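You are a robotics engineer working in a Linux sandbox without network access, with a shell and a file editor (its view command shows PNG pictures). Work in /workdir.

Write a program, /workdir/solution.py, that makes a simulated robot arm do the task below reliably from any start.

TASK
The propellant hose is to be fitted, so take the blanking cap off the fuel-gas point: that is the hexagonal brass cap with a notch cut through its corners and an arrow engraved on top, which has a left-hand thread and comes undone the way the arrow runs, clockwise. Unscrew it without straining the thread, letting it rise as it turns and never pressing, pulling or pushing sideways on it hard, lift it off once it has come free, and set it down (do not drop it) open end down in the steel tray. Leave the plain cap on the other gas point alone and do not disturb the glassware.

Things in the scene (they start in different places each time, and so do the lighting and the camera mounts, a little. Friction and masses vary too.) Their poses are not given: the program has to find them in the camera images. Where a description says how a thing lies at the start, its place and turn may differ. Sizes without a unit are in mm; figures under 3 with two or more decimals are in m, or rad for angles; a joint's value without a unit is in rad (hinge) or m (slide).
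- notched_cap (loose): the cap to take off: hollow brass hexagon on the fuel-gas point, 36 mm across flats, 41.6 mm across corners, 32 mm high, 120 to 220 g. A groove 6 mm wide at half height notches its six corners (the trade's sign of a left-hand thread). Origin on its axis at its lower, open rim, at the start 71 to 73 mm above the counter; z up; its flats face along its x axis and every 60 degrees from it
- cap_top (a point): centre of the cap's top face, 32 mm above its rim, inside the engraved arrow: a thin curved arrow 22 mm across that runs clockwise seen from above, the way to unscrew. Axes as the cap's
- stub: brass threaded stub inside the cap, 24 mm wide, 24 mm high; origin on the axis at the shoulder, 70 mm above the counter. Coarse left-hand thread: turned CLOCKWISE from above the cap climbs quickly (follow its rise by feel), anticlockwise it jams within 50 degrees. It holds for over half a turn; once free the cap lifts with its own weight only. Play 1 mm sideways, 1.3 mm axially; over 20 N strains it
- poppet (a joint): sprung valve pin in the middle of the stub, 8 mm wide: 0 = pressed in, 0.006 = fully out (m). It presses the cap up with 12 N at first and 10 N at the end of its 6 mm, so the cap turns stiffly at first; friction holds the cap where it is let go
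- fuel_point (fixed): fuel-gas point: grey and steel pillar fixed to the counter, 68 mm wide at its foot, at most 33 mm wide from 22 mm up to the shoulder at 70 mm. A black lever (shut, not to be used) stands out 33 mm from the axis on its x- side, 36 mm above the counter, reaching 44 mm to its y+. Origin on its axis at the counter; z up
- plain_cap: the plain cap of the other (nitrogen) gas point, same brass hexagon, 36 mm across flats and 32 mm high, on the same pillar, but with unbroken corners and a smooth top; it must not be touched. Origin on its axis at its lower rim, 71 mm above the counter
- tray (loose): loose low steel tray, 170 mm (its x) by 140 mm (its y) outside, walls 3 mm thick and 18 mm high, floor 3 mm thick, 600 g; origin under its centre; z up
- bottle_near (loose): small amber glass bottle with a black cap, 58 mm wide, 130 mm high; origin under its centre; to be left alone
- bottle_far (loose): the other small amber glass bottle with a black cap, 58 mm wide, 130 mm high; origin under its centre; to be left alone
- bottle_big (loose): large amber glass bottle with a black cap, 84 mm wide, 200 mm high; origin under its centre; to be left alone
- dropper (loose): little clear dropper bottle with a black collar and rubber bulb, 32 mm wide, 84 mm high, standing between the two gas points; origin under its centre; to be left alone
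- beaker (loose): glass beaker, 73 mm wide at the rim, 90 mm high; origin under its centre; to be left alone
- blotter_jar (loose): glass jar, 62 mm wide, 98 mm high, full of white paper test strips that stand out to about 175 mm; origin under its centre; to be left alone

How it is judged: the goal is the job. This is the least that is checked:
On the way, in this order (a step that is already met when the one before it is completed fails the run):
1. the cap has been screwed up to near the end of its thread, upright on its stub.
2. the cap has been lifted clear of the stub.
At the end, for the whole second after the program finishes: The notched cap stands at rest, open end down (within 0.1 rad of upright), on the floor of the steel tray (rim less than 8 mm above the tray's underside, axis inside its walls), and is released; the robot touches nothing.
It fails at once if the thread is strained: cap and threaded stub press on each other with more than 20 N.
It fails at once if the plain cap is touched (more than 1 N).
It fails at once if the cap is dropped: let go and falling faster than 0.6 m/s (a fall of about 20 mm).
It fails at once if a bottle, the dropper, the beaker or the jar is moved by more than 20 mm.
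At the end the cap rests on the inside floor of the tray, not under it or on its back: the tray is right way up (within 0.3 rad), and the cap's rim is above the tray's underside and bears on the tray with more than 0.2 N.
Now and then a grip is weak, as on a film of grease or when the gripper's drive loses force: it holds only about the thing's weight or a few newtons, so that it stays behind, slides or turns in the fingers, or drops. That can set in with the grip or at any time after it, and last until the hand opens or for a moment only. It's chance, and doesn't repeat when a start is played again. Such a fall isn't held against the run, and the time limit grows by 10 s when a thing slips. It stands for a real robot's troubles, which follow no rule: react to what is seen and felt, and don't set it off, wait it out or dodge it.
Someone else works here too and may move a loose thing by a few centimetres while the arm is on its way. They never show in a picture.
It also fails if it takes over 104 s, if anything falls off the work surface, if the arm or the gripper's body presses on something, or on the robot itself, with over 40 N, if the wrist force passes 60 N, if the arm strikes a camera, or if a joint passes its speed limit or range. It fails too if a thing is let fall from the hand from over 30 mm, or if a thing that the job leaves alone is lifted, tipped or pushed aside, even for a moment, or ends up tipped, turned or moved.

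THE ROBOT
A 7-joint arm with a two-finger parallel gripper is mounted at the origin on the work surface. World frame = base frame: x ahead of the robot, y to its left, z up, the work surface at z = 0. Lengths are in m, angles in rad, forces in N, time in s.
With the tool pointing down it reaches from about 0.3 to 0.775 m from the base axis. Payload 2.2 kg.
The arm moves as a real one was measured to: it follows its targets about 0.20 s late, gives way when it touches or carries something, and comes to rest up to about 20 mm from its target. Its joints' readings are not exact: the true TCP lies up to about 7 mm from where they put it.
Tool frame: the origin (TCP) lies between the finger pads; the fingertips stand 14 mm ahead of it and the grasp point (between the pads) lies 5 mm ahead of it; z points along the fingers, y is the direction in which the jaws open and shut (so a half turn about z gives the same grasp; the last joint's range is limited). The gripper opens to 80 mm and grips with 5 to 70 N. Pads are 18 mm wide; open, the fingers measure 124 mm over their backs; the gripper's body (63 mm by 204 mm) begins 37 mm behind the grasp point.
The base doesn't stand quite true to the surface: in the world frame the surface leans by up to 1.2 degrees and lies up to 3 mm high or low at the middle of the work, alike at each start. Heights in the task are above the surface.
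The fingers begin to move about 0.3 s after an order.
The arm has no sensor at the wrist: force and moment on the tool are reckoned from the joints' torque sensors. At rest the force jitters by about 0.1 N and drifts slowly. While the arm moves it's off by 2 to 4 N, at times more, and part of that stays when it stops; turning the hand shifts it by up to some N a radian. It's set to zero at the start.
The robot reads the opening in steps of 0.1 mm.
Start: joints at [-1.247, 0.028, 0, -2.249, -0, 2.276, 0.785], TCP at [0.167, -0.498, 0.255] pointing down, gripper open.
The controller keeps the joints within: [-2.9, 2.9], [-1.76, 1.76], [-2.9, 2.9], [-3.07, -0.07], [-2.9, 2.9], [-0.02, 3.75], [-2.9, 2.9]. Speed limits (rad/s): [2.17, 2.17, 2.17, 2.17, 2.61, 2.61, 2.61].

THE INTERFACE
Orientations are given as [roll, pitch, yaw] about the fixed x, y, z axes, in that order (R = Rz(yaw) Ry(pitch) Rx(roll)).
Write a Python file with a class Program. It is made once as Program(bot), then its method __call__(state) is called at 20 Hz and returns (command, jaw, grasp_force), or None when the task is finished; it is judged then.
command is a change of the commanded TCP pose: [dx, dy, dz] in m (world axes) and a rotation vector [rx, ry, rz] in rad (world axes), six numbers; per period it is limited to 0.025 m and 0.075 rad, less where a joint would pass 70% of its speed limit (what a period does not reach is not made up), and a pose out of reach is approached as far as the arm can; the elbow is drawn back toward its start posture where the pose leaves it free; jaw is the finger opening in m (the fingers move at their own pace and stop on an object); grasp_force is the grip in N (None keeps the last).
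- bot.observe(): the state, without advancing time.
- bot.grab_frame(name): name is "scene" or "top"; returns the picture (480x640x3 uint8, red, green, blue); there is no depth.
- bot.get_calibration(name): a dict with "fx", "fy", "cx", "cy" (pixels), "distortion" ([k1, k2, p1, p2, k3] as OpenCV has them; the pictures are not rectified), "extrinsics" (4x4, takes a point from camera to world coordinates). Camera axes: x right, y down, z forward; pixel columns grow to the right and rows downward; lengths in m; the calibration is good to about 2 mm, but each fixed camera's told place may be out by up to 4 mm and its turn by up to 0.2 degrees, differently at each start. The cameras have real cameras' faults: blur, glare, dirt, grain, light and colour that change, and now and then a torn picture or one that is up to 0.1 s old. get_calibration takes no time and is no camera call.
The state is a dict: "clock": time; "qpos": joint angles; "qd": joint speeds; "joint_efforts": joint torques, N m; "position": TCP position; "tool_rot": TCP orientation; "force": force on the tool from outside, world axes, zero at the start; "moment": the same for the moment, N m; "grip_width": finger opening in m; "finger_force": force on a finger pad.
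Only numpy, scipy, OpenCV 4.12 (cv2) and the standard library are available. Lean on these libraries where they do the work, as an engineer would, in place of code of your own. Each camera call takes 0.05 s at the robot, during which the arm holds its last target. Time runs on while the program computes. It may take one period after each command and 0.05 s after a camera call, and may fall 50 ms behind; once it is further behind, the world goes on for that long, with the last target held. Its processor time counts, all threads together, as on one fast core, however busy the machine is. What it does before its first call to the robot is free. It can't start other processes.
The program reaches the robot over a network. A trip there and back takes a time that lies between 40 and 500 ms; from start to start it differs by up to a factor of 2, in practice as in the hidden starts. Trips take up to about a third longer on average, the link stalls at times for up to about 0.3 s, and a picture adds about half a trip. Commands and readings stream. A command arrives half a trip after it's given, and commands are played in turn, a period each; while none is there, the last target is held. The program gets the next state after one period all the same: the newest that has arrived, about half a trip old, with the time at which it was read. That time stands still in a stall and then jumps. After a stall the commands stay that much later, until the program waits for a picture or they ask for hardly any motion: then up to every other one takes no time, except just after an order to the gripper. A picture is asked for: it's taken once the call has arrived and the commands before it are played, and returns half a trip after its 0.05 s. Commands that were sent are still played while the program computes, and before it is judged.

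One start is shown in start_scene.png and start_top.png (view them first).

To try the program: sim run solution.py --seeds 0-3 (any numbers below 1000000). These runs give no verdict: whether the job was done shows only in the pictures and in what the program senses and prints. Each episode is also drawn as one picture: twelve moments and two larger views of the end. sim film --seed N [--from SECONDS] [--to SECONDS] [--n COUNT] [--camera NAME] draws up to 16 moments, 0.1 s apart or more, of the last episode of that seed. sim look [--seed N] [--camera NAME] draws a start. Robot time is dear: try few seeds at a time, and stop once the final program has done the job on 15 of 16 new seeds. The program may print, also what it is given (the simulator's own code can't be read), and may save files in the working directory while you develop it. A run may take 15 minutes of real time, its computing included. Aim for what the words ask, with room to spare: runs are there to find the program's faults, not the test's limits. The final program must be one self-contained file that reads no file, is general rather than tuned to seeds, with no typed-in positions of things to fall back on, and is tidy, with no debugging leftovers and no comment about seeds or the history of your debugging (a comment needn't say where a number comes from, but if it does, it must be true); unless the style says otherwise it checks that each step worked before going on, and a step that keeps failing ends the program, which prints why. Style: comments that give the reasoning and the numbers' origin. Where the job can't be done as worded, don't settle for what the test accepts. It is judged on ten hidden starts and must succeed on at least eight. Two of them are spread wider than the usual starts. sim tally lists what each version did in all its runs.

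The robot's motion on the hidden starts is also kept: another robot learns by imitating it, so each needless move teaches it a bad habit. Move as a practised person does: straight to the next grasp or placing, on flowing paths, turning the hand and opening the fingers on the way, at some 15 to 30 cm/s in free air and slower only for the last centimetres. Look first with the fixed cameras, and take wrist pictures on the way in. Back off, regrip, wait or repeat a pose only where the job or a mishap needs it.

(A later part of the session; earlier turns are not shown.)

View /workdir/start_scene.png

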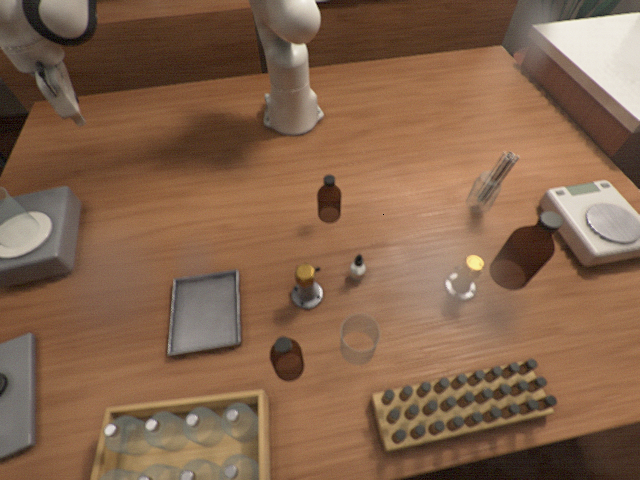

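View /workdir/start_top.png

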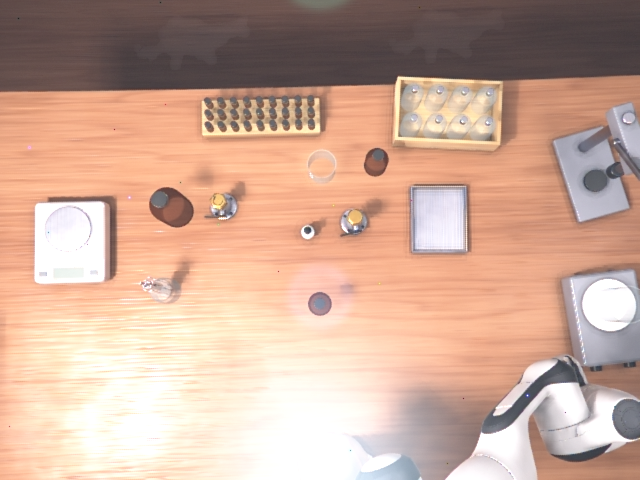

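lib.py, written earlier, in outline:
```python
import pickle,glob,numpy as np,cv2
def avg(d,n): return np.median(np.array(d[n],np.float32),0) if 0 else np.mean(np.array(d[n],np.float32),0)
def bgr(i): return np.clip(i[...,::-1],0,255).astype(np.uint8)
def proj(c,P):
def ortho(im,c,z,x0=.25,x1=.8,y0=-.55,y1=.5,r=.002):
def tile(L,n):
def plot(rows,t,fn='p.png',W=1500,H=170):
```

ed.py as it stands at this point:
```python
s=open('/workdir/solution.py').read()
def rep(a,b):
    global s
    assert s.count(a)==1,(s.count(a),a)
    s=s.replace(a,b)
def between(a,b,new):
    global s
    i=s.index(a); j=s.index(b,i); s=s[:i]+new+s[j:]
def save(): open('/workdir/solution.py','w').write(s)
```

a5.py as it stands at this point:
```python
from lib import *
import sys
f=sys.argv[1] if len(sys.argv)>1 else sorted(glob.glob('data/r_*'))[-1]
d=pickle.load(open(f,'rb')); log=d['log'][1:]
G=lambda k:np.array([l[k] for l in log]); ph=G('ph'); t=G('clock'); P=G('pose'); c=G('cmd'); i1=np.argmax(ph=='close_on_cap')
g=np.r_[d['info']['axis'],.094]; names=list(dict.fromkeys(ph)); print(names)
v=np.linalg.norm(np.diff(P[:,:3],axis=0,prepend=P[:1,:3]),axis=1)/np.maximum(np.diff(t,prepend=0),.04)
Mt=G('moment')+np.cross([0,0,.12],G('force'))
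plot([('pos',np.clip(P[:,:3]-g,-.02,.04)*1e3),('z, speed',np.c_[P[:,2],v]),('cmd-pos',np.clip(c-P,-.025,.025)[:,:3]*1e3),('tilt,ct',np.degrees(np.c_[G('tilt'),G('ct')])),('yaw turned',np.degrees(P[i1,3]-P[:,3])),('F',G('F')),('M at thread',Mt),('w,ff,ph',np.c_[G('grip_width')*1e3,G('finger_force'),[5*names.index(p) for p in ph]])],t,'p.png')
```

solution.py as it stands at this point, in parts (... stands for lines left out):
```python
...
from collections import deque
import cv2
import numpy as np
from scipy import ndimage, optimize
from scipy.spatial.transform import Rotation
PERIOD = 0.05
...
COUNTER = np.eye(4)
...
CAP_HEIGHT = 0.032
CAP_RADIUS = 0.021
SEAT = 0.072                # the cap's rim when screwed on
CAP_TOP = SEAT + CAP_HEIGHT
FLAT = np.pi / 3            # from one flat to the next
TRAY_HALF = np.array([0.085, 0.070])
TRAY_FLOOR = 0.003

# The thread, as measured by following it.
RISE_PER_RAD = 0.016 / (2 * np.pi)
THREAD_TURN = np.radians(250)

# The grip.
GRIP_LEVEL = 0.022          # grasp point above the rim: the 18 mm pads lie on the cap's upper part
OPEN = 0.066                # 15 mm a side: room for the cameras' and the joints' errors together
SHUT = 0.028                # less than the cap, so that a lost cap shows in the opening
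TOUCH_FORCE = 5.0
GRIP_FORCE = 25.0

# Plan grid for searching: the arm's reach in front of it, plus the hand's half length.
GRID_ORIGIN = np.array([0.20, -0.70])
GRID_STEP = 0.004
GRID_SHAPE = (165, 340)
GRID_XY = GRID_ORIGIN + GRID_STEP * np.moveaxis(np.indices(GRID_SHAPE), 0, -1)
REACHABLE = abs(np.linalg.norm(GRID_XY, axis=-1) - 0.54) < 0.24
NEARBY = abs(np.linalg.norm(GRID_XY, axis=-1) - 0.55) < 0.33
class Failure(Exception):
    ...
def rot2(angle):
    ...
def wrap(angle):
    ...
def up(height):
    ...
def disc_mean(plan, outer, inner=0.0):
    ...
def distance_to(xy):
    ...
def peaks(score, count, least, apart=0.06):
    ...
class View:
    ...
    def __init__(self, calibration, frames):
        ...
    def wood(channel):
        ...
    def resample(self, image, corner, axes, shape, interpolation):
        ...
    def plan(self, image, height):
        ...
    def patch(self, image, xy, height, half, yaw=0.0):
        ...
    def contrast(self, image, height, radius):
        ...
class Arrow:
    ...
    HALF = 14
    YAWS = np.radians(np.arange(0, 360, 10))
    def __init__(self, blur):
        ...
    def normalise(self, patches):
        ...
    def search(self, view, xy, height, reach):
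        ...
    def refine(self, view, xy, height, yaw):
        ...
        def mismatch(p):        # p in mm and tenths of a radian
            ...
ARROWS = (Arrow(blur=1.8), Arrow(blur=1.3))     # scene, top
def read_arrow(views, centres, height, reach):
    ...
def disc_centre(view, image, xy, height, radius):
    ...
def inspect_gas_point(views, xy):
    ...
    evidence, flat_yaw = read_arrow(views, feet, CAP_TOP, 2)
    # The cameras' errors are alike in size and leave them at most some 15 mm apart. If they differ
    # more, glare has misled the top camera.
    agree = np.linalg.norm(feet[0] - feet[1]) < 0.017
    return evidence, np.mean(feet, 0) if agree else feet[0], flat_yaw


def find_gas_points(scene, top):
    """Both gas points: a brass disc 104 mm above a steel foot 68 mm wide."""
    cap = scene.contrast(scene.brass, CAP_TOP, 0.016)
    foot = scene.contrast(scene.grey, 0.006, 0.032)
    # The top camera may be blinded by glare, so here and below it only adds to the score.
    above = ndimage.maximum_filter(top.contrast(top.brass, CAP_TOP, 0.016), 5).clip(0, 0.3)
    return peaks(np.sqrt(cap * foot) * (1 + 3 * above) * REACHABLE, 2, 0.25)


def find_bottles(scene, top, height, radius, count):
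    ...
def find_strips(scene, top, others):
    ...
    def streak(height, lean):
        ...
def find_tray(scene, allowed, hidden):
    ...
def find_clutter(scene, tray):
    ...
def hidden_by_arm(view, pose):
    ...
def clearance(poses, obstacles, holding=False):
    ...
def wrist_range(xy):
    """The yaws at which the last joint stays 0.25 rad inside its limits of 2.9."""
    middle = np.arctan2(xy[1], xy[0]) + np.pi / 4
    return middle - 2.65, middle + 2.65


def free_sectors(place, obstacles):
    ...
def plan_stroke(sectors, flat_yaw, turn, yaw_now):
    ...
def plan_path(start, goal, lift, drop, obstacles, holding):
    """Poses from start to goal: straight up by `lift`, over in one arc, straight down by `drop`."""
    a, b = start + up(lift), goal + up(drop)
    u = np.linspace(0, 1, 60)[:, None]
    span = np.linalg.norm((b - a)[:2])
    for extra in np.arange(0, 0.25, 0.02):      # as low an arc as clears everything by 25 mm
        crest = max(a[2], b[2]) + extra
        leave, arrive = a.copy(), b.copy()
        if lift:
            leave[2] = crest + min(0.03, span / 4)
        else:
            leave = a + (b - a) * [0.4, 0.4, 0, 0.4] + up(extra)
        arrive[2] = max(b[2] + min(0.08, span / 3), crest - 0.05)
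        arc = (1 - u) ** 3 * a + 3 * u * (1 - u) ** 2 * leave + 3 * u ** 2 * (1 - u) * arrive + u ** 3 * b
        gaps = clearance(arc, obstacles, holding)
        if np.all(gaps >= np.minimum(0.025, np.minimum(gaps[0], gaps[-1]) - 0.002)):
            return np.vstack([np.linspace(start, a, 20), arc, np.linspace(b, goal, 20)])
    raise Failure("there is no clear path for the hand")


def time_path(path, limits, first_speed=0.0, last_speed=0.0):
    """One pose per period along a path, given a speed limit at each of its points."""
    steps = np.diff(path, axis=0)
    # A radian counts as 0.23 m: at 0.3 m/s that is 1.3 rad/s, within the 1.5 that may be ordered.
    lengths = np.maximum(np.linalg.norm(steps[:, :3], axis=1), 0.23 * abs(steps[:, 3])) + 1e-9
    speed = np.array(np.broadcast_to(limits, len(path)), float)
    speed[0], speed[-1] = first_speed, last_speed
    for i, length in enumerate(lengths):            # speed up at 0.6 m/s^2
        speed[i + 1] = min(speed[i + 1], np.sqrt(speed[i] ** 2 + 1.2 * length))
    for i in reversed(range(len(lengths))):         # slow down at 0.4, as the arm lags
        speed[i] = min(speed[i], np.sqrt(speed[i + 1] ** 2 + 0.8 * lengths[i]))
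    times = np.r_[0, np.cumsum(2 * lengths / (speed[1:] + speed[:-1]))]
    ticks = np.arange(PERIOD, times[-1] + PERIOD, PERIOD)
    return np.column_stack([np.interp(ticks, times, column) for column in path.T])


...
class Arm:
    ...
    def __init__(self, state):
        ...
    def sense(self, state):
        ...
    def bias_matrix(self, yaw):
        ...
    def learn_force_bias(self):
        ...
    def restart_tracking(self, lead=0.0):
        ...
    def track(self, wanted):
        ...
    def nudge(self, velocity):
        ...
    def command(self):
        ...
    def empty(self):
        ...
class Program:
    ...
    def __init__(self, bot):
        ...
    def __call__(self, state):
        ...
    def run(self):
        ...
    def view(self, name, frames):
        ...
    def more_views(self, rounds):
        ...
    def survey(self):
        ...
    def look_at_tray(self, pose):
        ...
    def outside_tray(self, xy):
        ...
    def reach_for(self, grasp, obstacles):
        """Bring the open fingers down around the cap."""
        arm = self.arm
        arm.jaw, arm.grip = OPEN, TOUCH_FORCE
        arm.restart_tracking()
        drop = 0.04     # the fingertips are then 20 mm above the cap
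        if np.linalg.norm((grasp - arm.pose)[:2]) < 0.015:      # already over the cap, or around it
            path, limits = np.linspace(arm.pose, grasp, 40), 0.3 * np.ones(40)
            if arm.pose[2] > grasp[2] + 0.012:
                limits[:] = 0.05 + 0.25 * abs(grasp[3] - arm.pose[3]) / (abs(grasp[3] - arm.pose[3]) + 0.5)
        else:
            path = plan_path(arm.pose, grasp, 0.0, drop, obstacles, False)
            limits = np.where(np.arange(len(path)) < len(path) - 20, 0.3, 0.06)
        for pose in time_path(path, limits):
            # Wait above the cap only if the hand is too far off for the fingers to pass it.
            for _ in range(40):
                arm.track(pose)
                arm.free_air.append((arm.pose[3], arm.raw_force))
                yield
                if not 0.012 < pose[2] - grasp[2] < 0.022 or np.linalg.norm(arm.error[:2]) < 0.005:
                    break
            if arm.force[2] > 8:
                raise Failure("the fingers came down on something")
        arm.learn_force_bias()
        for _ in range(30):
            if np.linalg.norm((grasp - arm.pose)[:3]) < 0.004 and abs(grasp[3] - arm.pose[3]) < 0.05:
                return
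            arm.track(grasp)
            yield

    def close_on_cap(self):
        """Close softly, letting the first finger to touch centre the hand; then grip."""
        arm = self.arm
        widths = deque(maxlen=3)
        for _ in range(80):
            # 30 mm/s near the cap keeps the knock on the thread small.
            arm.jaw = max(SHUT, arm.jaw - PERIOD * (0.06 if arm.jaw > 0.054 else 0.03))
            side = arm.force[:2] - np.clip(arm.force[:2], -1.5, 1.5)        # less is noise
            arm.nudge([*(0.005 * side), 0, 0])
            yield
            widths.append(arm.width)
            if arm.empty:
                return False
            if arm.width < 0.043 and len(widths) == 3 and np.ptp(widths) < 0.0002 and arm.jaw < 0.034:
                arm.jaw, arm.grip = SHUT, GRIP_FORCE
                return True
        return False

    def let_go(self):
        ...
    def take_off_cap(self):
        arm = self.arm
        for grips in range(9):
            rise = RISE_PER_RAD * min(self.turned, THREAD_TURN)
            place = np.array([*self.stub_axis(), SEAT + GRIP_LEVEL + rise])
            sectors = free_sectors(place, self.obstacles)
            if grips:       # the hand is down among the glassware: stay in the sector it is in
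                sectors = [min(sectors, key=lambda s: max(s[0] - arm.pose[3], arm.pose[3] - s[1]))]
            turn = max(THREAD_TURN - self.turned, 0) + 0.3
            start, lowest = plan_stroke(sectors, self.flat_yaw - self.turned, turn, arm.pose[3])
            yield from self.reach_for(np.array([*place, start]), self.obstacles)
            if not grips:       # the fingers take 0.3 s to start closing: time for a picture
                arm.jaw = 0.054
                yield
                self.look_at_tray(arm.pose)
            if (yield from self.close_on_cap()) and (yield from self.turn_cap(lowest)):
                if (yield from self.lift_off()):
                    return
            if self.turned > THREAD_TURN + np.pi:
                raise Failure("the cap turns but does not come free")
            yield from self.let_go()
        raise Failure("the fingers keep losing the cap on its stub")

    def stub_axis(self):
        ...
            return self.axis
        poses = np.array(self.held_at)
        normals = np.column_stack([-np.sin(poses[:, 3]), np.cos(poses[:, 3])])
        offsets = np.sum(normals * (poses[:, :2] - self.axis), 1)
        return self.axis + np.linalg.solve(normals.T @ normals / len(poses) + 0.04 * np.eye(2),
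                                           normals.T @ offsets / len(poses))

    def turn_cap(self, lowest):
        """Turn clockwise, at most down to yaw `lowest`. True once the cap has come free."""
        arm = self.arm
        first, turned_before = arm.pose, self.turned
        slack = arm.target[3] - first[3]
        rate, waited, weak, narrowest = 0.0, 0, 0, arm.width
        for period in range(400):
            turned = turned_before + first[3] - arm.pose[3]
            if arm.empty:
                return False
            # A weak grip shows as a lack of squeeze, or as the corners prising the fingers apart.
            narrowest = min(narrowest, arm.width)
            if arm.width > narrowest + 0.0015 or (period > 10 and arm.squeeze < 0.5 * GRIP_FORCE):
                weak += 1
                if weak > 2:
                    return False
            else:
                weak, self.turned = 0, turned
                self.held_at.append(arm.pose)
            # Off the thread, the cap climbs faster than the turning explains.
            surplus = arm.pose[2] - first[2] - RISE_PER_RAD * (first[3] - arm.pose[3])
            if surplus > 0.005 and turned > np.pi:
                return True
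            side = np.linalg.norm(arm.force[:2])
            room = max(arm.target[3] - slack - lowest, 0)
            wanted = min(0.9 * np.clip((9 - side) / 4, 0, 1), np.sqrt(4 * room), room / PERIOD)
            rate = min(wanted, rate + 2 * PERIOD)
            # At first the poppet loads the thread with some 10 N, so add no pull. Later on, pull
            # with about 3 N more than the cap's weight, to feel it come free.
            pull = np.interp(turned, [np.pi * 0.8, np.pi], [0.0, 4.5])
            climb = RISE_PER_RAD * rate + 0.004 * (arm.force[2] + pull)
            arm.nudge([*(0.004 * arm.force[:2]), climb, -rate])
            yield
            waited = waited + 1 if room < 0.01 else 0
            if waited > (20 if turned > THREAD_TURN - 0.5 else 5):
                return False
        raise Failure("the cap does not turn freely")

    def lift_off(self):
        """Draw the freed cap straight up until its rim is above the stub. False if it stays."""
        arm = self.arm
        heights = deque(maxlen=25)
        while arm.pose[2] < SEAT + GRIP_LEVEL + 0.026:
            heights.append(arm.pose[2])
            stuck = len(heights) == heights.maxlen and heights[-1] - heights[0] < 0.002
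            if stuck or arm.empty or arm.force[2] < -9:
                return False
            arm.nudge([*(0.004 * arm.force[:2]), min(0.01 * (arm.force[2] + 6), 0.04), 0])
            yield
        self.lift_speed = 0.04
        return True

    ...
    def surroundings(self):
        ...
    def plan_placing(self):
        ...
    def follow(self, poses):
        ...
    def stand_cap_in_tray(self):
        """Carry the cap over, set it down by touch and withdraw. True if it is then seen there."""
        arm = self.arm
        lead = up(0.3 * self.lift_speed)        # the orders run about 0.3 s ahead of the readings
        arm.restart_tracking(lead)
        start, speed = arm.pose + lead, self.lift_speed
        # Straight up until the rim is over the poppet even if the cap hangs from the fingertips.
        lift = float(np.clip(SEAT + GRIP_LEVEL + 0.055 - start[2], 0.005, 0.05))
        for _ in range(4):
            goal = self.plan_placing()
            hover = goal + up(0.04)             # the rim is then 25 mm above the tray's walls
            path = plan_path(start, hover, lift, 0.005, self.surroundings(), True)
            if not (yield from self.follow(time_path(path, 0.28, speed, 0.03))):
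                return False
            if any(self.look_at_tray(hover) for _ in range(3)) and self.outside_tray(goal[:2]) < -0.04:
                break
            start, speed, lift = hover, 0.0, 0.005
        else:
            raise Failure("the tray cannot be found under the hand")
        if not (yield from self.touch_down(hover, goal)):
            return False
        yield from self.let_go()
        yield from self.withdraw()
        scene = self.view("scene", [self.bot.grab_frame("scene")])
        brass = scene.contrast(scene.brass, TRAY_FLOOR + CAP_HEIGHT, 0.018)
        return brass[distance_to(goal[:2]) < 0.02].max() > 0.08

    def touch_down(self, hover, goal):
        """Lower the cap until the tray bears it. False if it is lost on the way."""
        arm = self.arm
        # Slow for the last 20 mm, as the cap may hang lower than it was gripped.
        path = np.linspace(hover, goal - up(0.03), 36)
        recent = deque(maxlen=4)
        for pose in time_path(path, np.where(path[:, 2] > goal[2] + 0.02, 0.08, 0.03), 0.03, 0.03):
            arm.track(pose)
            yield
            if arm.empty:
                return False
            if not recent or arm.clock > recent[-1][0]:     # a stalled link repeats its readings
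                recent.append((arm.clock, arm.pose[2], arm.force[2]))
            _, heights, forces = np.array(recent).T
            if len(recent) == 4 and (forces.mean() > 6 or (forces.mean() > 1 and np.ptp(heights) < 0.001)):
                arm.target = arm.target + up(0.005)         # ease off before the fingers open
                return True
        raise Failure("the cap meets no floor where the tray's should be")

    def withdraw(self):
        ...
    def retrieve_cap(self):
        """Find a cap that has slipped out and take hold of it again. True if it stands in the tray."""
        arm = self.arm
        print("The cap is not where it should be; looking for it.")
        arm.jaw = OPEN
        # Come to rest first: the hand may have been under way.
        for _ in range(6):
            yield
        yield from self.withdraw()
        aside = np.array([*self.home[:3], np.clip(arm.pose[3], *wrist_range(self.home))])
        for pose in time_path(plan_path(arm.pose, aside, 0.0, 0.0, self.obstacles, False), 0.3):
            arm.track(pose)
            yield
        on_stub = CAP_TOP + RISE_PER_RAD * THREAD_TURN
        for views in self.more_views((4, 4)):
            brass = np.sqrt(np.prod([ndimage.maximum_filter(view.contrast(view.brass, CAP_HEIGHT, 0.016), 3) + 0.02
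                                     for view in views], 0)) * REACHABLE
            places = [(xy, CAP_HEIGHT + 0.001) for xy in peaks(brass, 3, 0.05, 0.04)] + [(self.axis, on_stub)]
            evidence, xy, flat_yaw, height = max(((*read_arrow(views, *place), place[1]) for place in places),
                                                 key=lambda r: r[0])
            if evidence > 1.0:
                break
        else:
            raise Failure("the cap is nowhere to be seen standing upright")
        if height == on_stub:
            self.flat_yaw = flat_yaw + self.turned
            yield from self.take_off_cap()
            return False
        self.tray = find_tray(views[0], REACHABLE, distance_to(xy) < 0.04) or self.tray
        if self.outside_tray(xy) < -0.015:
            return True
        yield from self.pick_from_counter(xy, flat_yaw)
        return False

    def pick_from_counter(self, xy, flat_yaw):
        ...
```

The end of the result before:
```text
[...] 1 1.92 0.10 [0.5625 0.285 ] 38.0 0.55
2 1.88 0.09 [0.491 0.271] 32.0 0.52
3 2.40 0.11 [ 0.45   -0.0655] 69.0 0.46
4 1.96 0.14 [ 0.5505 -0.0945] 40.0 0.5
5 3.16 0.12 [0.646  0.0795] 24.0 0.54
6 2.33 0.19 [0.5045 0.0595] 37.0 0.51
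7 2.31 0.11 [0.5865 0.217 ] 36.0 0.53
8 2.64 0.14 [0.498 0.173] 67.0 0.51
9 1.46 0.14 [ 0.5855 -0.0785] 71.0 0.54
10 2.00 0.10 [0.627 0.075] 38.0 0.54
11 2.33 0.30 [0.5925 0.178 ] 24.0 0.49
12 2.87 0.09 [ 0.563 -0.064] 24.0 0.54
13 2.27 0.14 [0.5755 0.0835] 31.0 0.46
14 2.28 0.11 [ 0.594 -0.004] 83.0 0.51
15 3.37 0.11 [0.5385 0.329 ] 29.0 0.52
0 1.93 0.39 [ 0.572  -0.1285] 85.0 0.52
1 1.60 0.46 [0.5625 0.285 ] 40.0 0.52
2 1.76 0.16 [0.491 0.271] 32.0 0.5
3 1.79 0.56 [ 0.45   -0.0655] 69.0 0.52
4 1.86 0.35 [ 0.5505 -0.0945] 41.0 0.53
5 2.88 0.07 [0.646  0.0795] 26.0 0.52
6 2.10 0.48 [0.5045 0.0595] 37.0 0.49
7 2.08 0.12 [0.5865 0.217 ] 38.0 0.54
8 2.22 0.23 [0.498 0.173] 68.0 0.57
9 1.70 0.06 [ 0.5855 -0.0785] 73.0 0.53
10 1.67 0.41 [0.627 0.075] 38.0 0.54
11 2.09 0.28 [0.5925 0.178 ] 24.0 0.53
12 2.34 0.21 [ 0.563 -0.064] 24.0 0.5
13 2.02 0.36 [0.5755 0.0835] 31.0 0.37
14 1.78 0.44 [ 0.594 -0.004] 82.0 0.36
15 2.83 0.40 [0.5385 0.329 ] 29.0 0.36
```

```bash
cd /workdir; cat > a6.py <<'E'
from lib import *
np.set_printoptions(precision=2,suppress=True,linewidth=160)
for f in sorted(glob.glob('data/r_*')):
    d=pickle.load(open(f,'rb')); log=d['log'][1:]
    G=lambda k:np.array([l[k] for l in log]); ff=G('finger_force'); i=np.where(ff>10)[0][-1]; F=G('force'); M=G('moment'); q=G('qpos'); P=G('pose'); tau=G('joint_efforts')
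    for k in range(i-13,i+5): print(F[k],M[k],tau[k],(P[k,:3]*1e3).round(1))
    e=q[:,6]-(np.arctan2(P[:,1],P[:,0])+np.pi/4-P[:,3]); ph=G('ph'); print(q[:,6].min(),q[:,6].max(),e[ph=='turn_cap'][[0,-1]],e[ph=='touch_down'][0])
E
python3 a6.py
```

```text
[-2.56  0.12 -1.97] [-0.02  0.05 -0.16] [  0.87 -49.91   0.28  22.5   -0.47   3.64  -0.34] [ 497.5 -453.4   31.2]
[-3.09  1.24 -1.94] [ 0.01  0.07 -0.26] [  0.57 -50.28   0.08  22.93  -0.48   3.74  -0.32] [ 497.5 -453.6   29.7]
[-4.51 -0.48 -1.27] [-0.07  0.14 -0.25] [  2.12 -49.93   1.49  22.68  -0.51   3.71  -0.38] [ 497.4 -453.7   28.1]
[-5.87  2.13  2.92] [ 0.57  0.64 -0.18] [  1.26 -49.26   0.91  22.29  -0.33   3.7   -0.18] [ 497.5 -453.6   27.3]
[-3.84  0.41  0.94] [ 0.26  0.29 -0.13] [  1.22 -48.6    0.85  21.77  -0.46   3.64  -0.15] [ 497.6 -453.8   27.4]
[-4.2   0.5   1.78] [ 0.33  0.35 -0.13] [  1.36 -48.29   1.01  21.62  -0.4    3.71  -0.09] [ 497.6 -453.8   27.4]
[-4.22  0.77  2.39] [ 0.4   0.4  -0.11] [  1.26 -47.88   0.91  21.36  -0.47   3.71  -0.04] [ 497.7 -453.8   27.4]
[-4.24  1.11  4.12] [ 0.42  0.5  -0.1 ] [  1.04 -46.89   0.86  20.68  -0.39   3.64   0.01] [ 497.6 -453.8   27.3]
[-4.7   1.41  4.88] [ 0.5   0.55 -0.13] [  1.11 -46.75   0.93  20.67  -0.38   3.66   0.09] [ 497.6 -453.7   27.3]
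[-5.07  1.73  5.67] [ 0.57  0.61 -0.15] [  1.13 -47.11   0.98  20.8   -0.4    3.63   0.05] [ 497.6 -453.7   27.2]
[-5.67  2.18  5.41] [ 0.7   0.69 -0.16] [  1.27 -48.42   1.15  21.46  -0.47   3.76   0.1 ] [ 497.6 -453.8   27.3]
[-5.72  2.97  5.92] [ 0.72  0.74 -0.2 ] [  0.8  -48.38   0.74  21.5   -0.54   3.78   0.08] [ 497.6 -453.7   27.2]
[-5.82  2.88  6.58] [ 0.72  0.8  -0.18] [  0.8  -47.95   0.84  21.2   -0.46   3.71   0.12] [ 497.6 -453.8   27.2]
[-6.46  2.75  6.48] [ 0.78  0.82 -0.2 ] [  1.26 -48.36   1.18  21.43  -0.46   3.8    0.15] [ 497.6 -453.8   27.2]
[-2.87 -0.15 -1.02] [ 0.14  0.07 -0.15] [  0.89 -48.5    0.81  21.46  -0.53   3.57   0.16] [ 497.8 -453.9   27.1]
[-2.21  0.69 -2.09] [ 0.15 -0.11 -0.19] [  0.3  -49.92   0.07  22.2   -0.58   3.7    0.09] [ 498.  -454.    26.6]
[-0.63  1.37 -0.63] [ 0.07 -0.05 -0.13] [ -0.69 -49.15  -0.71  21.55  -0.5    3.5    0.15] [ 498.  -454.2   25.7]
[-0.86  0.45 -1.81] [ 0.11 -0.09 -0.08] [ -0.14 -50.    -0.25  21.86  -0.5    3.53   0.2 ] [ 497.8 -454.3   24.7]
-2.4001571462576092 2.5323801681635203 [ 0.09 -0.14] -0.07322534538182124
[ 1.91 -4.02 -3.1 ] [-0.26 -0.18  0.16] [  1.24 -49.23   0.79  20.59  -0.16   2.8   -0.15] [ 569.2 -355.7   33.1]
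[ 1.28 -3.18 -2.38] [-0.22 -0.13  0.11] [  1.07 -49.17   0.64  20.7   -0.19   2.91  -0.19] [ 569.4 -356.2   31.5]
[-1.37  3.94 11.03] [1.35 0.39 0.11] [  0.57 -49.18   0.15  20.84  -0.31   3.01  -0.17] [ 569.5 -356.6   30. ]
[-0.21 -1.18  1.54] [0.05 0.4  0.1 ] [ -0.05 -47.63  -0.08  20.2   -0.11   3.05  -0.02] [ 569.8 -356.3   29.9]
[-0.32 -0.03  2.99] [0.37 0.45 0.1 ] [ -0.13 -47.25  -0.23  19.97  -0.28   3.06  -0.05] [ 569.8 -356.4   29.9]
[-0.78 -0.74  2.51] [0.35 0.52 0.11] [  0.21 -47.33   0.12  19.94  -0.25   3.13   0.01] [ 569.8 -356.4   29.8]
[-1.08 -0.61  2.78] [0.38 0.54 0.08] [  0.37 -47.01   0.31  19.9   -0.26   3.24  -0.03] [ 569.8 -356.3   29.8]
[-0.79 -1.01  2.97] [0.36 0.51 0.1 ] [  0.43 -46.66   0.47  19.61  -0.23   3.13   0.06] [ 569.8 -356.3   29.7]
[-1.31 -0.14  3.58] [0.45 0.56 0.09] [  0.2  -46.34   0.21  19.59  -0.3    3.33   0.11] [ 569.8 -356.2   29.7]
[-1.24  0.82  4.63] [0.54 0.63 0.07] [ -0.37 -46.78  -0.36  19.77  -0.26   3.31   0.03] [ 569.7 -356.2   29.6]
[-2.04  1.43  4.58] [0.63 0.72 0.03] [ -0.44 -48.    -0.39  20.5   -0.35   3.45   0.07] [ 569.8 -356.2   29.6]
[-2.27  1.73  4.84] [0.63 0.71 0.04] [ -0.49 -48.02  -0.34  20.58  -0.34   3.52   0.11] [ 569.8 -356.2   29.6]
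[-2.32  1.67  4.9 ] [0.64 0.72 0.02] [ -0.55 -48.13  -0.38  20.66  -0.42   3.56   0.05] [ 569.8 -356.3   29.6]
[-2.06  2.12  5.18] [0.69 0.75 0.04] [ -0.82 -47.99  -0.63  20.42  -0.37   3.49   0.19] [ 569.8 -356.2   29.6]
[ 0.88 -0.75 -1.82] [ 0.02 -0.13  0.05] [ -0.47 -48.42  -0.36  20.75  -0.38   3.18   0.1 ] [ 570.  -356.5   29.4]
[ 0.85 -1.86 -1.83] [-0.07 -0.14  0.08] [  0.24 -48.91   0.31  20.87  -0.28   3.04   0.16] [ 570.3 -357.2   28.5]
[ 0.23 -2.2  -2.32] [-0.07 -0.11  0.06] [  0.76 -49.61   0.83  21.29  -0.26   3.18   0.13] [ 570.3 -357.5   27.5]
[-0.15 -3.36 -2.33] [-0.14 -0.06  0.06] [  1.64 -49.86   1.62  21.28  -0.25   3.12   0.17] [ 570.1 -357.9   26.3]
-2.0924551080229197 2.6071774250384268 [ 0.06 -0.04] -0.0655648695020381
```

```bash
cd /workdir; sed -i 's/\[0,0,.12\]/[0,0,.21]/' a5.py; python3 - <<'E'
from ed import *
rep("THREAD_TURN = np.radians(250)","THREAD_TURN = np.radians(240)\nSPARE_TURN = np.radians(25)     # the cap starts up to some 12 degrees further in or out")
rep("stays 0.25 rad inside","stays 0.12 rad inside"); rep("middle - 2.65, middle + 2.65","middle - 2.78, middle + 2.78")
rep("OPEN = 0.066                # 15 mm a side","OPEN = 0.070                # 17 mm a side")
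rep("leave[2] = crest + min(0.03, span / 4)","leave[2] = crest + min(0.06, span / 3)")
between("    steps = np.diff(path, axis=0)","    speed[0], speed[-1] =",'''    # A radian counts as 0.22 m: at 0.3 m/s that is 1.36 rad/s, within the 1.5 that may be ordered.
    def spacing(poses):
        steps = np.diff(poses, axis=0)
        return steps[:, :3], np.maximum(np.linalg.norm(steps[:, :3], axis=1), 0.22 * abs(steps[:, 3]))

    distinct = np.r_[True, spacing(path)[1] > 1e-7]
    path, speed = path[distinct], np.broadcast_to(limits, len(path))[distinct].astype(float)
    if len(path) < 3:
        return path[-1:]
    steps, lengths = spacing(path)
    # At most 0.6 m/s^2 in a bend, or the lagging arm would cut it.
    bend = np.linalg.norm(np.diff(steps / lengths[:, None], axis=0), axis=1) / lengths[1:]
    speed[1:-1] = np.minimum(speed[1:-1], np.sqrt(0.6 / (bend + 1e-6)).clip(0.05))
''')
rep("np.linalg.norm(arm.error[:2]) < 0.005","np.linalg.norm(arm.error[:2]) < 0.009")
rep('''            turn = max(THREAD_TURN - self.turned, 0) + 0.3
''','''            turn = max(THREAD_TURN + SPARE_TURN - self.turned, SPARE_TURN)
''')
rep("(yield from self.turn_cap(lowest))","(yield from self.turn_cap(max(lowest, start - turn)))")
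rep("arm.jaw = 0.054\n","arm.jaw = 0.058\n"); rep("arm.jaw > 0.054","arm.jaw > 0.058")
between("    def turn_cap","    def lift_off",'''    def turn_cap(self, last_yaw):
        """Turn clockwise as far as `last_yaw`, following the thread. True if the cap should be free."""
        arm = self.arm
        first, turned_before = arm.pose, self.turned
        # The last joint sticks, and stops about 0.04 rad short of its target.
        last_target = last_yaw + arm.target[3] - first[3] - 0.04
        rate, waited, weak, narrowest = 0.0, 0, 0, arm.width
        for period in range(400):
            if arm.empty:
                return False
            # A weak grip shows as a lack of squeeze, or as the corners prising the fingers apart.
            narrowest = min(narrowest, arm.width)
            if arm.width > narrowest + 0.0015 or (period > 10 and arm.squeeze < 0.5 * GRIP_FORCE):
                weak += 1
                if weak > 2:
                    return False
            else:
                weak, self.turned = 0, turned_before + first[3] - arm.pose[3]
                self.held_at.append(arm.pose)
            # Off the thread, the cap climbs faster than the turning explains.
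            surplus = arm.pose[2] - first[2] - RISE_PER_RAD * (first[3] - arm.pose[3])
            room = max(arm.target[3] - last_target, 0)
            waited += room < 0.001
            if self.turned > THREAD_TURN and (waited or surplus > 0.004):
                return True
            if waited > 6:
                return False
            # 0.9 rad/s, less when the hand is slow to yield sideways, and braking for the end.
            side = np.linalg.norm(arm.force[:2])
            rate = min(rate + 2 * PERIOD, 0.9 * np.clip((9 - side) / 4, 0, 1), np.sqrt(4 * room), room / PERIOD)
            # For its first 6 mm (135 degrees) the poppet loads the thread with some 10 N, which a
            # light press relieves. Towards the end, pull with a little more than the cap's weight.
            press = np.interp(np.degrees(self.turned), [100, 150, 200], [3.0, 0.0, -3.5])
            climb = RISE_PER_RAD * rate + YIELD * (arm.force[2] - press)
            arm.nudge([*(YIELD * arm.force[:2]), climb, -rate])
            yield
        raise Failure("the cap does not turn freely")

''')
rep("GRIP_FORCE = 25.0\n","GRIP_FORCE = 25.0\nYIELD = 0.004               # m/s per N: with the arm's 0.5 N/mm, half the gain its delay would bear\n")
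rep("arm.nudge([*(0.004 * arm.force[:2]), min(0.01 * (arm.force[2] + 6), 0.04), 0])","arm.nudge([*(YIELD * arm.force[:2]), min(0.01 * (arm.force[2] + 6), 0.04), 0])")
rep("(0.005 * side)","(YIELD * side)")
rep("GRIP_LEVEL + 0.055 - start[2]","GRIP_LEVEL + 0.044 - start[2]")
rep("0.08, 0.03), 0.03, 0.03)","0.08, 0.025), 0.03, 0.025)")
rep("arm.target + up(0.005)  ","arm.target + up(0.008)  ")
between("            places = [(xy, CAP_HEIGHT","            if evidence > 1.0",'''            places = [(xy, CAP_HEIGHT + 0.001) for xy in peaks(brass, 3, 0.05, 0.04)] + [(self.axis, on_stub)]
            evidence, xy, flat_yaw, height = max((inspect_loose_cap(views, *place) for place in places),
                                                 key=lambda found: found[0])
''')
rep("evidence > 1.0","evidence > 1.3")
rep("def find_gas_points",'''def inspect_loose_cap(views, xy, height):
    """(evidence of an arrow, axis, yaw of a flat's normal, height) of a cap with its top at `height`."""
    # The brass outline includes the sides, so it is centred about 8 mm below the top.
    centres = [disc_centre(view, view.brass, xy, height - 0.008, 19) for view in views]
    evidence, flat_yaw = read_arrow(views, centres, height, 4)
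    return evidence, np.mean(centres, 0), flat_yaw, height


def find_gas_points''')
save()
E
cat > go.sh <<'E'
cat solution.py dev_tail.py > dev.py; sim run dev.py --seeds $1 | grep -v drawn | sed 's/(forces smoothed over 0.04 s; joint_speed as a share of its limit)//' | tee -a runs.log
E
bash go.sh 0,13,15,5
```

```text
seed 0: ran (43.85 s, 0.67 s of it while the program computed)
  peaks : {'wrist_N': 6.94, 'joint_speed': 0.46}
  printed:
    Done: the cap stands in the tray.
    reach_for@0.0 take_off_cap@6.9 tray(True,0) close_on_cap@6.9(z95.5) turn_cap@8.6(0,w36.3) let_go@10.4(56,w35.9)(z94.8) reach_for@11.0 close_on_cap@12.8(z93.0) turn_cap@14.2(56,w36.2) let_go@16.1(115,w35.9)(z97.5) reach_for@16.8 close_on_cap@18.5(z97.0) turn_cap@20.0(115,w36.0) let_go@21.9(175,w35.9)(z99.7) reach_for@22.5 close_on_cap@24.4(z102.0) turn_cap@26.1(175,w36.0) let_go@28.0(232,w35.9)(z107.3) reach_for@28.8 close_on_cap@31.8(z101.9) turn_cap@33.5(232,w37.1) lift_off@34.5(247,w36.7) follow@35.4 tray(True,11) touch_down@38.5 let_go@40.6(247,w36.4)(z27.8) withdraw@41.2 end@42.2
    axis [0.562 0.285] off [ 4.6 -1. ] bias [ 1.4  4.7 -1.2]
    /workdir/data/r_1799217319_14106.pkl
seed 13: ran (25.41 s, 0.48 s of it while the program computed)
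  peaks : {'wrist_N': 12.73, 'joint_speed': 0.36}; upsets: ['tray was moved 32 mm at 4.5 s']
  printed:
    Done: the cap stands in the tray.
    reach_for@0.0 take_off_cap@7.9 tray(True,29) close_on_cap@8.0(z94.6) turn_cap@9.8(0,w36.2) lift_off@15.5(246,w35.9) follow@16.7 tray(True,8) touch_down@19.1 let_go@21.5(246,w35.9)(z26.4) withdraw@22.4 end@23.5
    axis [0.576 0.084] off [ 2.1 -2.2] bias [-3.  -0.   0.7]
    /workdir/data/r_1799217261_14108.pkl
seed 15: ran (3.46 s, 0.32 s of it while the program computed)
  peaks : {'wrist_N': 0.04, 'joint_speed': 0.0}
  printed:
    Stopped: the glassware leaves the hand no room to turn the cap
    end@0.0
    /workdir/data/r_1799217204_14109.pkl
seed 5: ran (22.87 s, 0.51 s of it while the program computed)
  peaks : {'wrist_N': 11.84, 'joint_speed': 0.4}
  printed:
    Done: the cap stands in the tray.
    reach_for@0.0 take_off_cap@7.5 tray(True,0) close_on_cap@7.6(z96.0) turn_cap@9.4(0,w36.0) lift_off@14.9(255,w35.9) follow@16.0 tray(True,8) touch_down@17.3 let_go@19.4(255,w35.9)(z28.4) withdraw@20.1 end@21.2
    axis [ 0.55  -0.094] off [ 2.9 -3.7] bias [-1.2  2.3  0.2]
    /workdir/data/r_1799217254_14112.pkl
4 run
```

```bash
cd /workdir; python3 a5.py data/r_1799217319_14106.pkl; cp p.png p0.png; python3 a5.py data/r_1799217261_14108.pkl; sim film --seed 0 --from 7 --to 14 --n 8 --camera top
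```

View /workdir/p0.png

View /workdir/p.png

```text
[np.str_('reach_for'), np.str_('take_off_cap'), np.str_('close_on_cap'), np.str_('turn_cap'), np.str_('let_go'), np.str_('lift_off'), np.str_('follow'), np.str_('touch_down'), np.str_('withdraw'), np.str_('end')]
[np.str_('reach_for'), np.str_('take_off_cap'), np.str_('close_on_cap'), np.str_('turn_cap'), np.str_('lift_off'), np.str_('follow'), np.str_('touch_down'), np.str_('let_go'), np.str_('withdraw'), np.str_('end')]
picture: /workdir/pics/part_0_0.png
```

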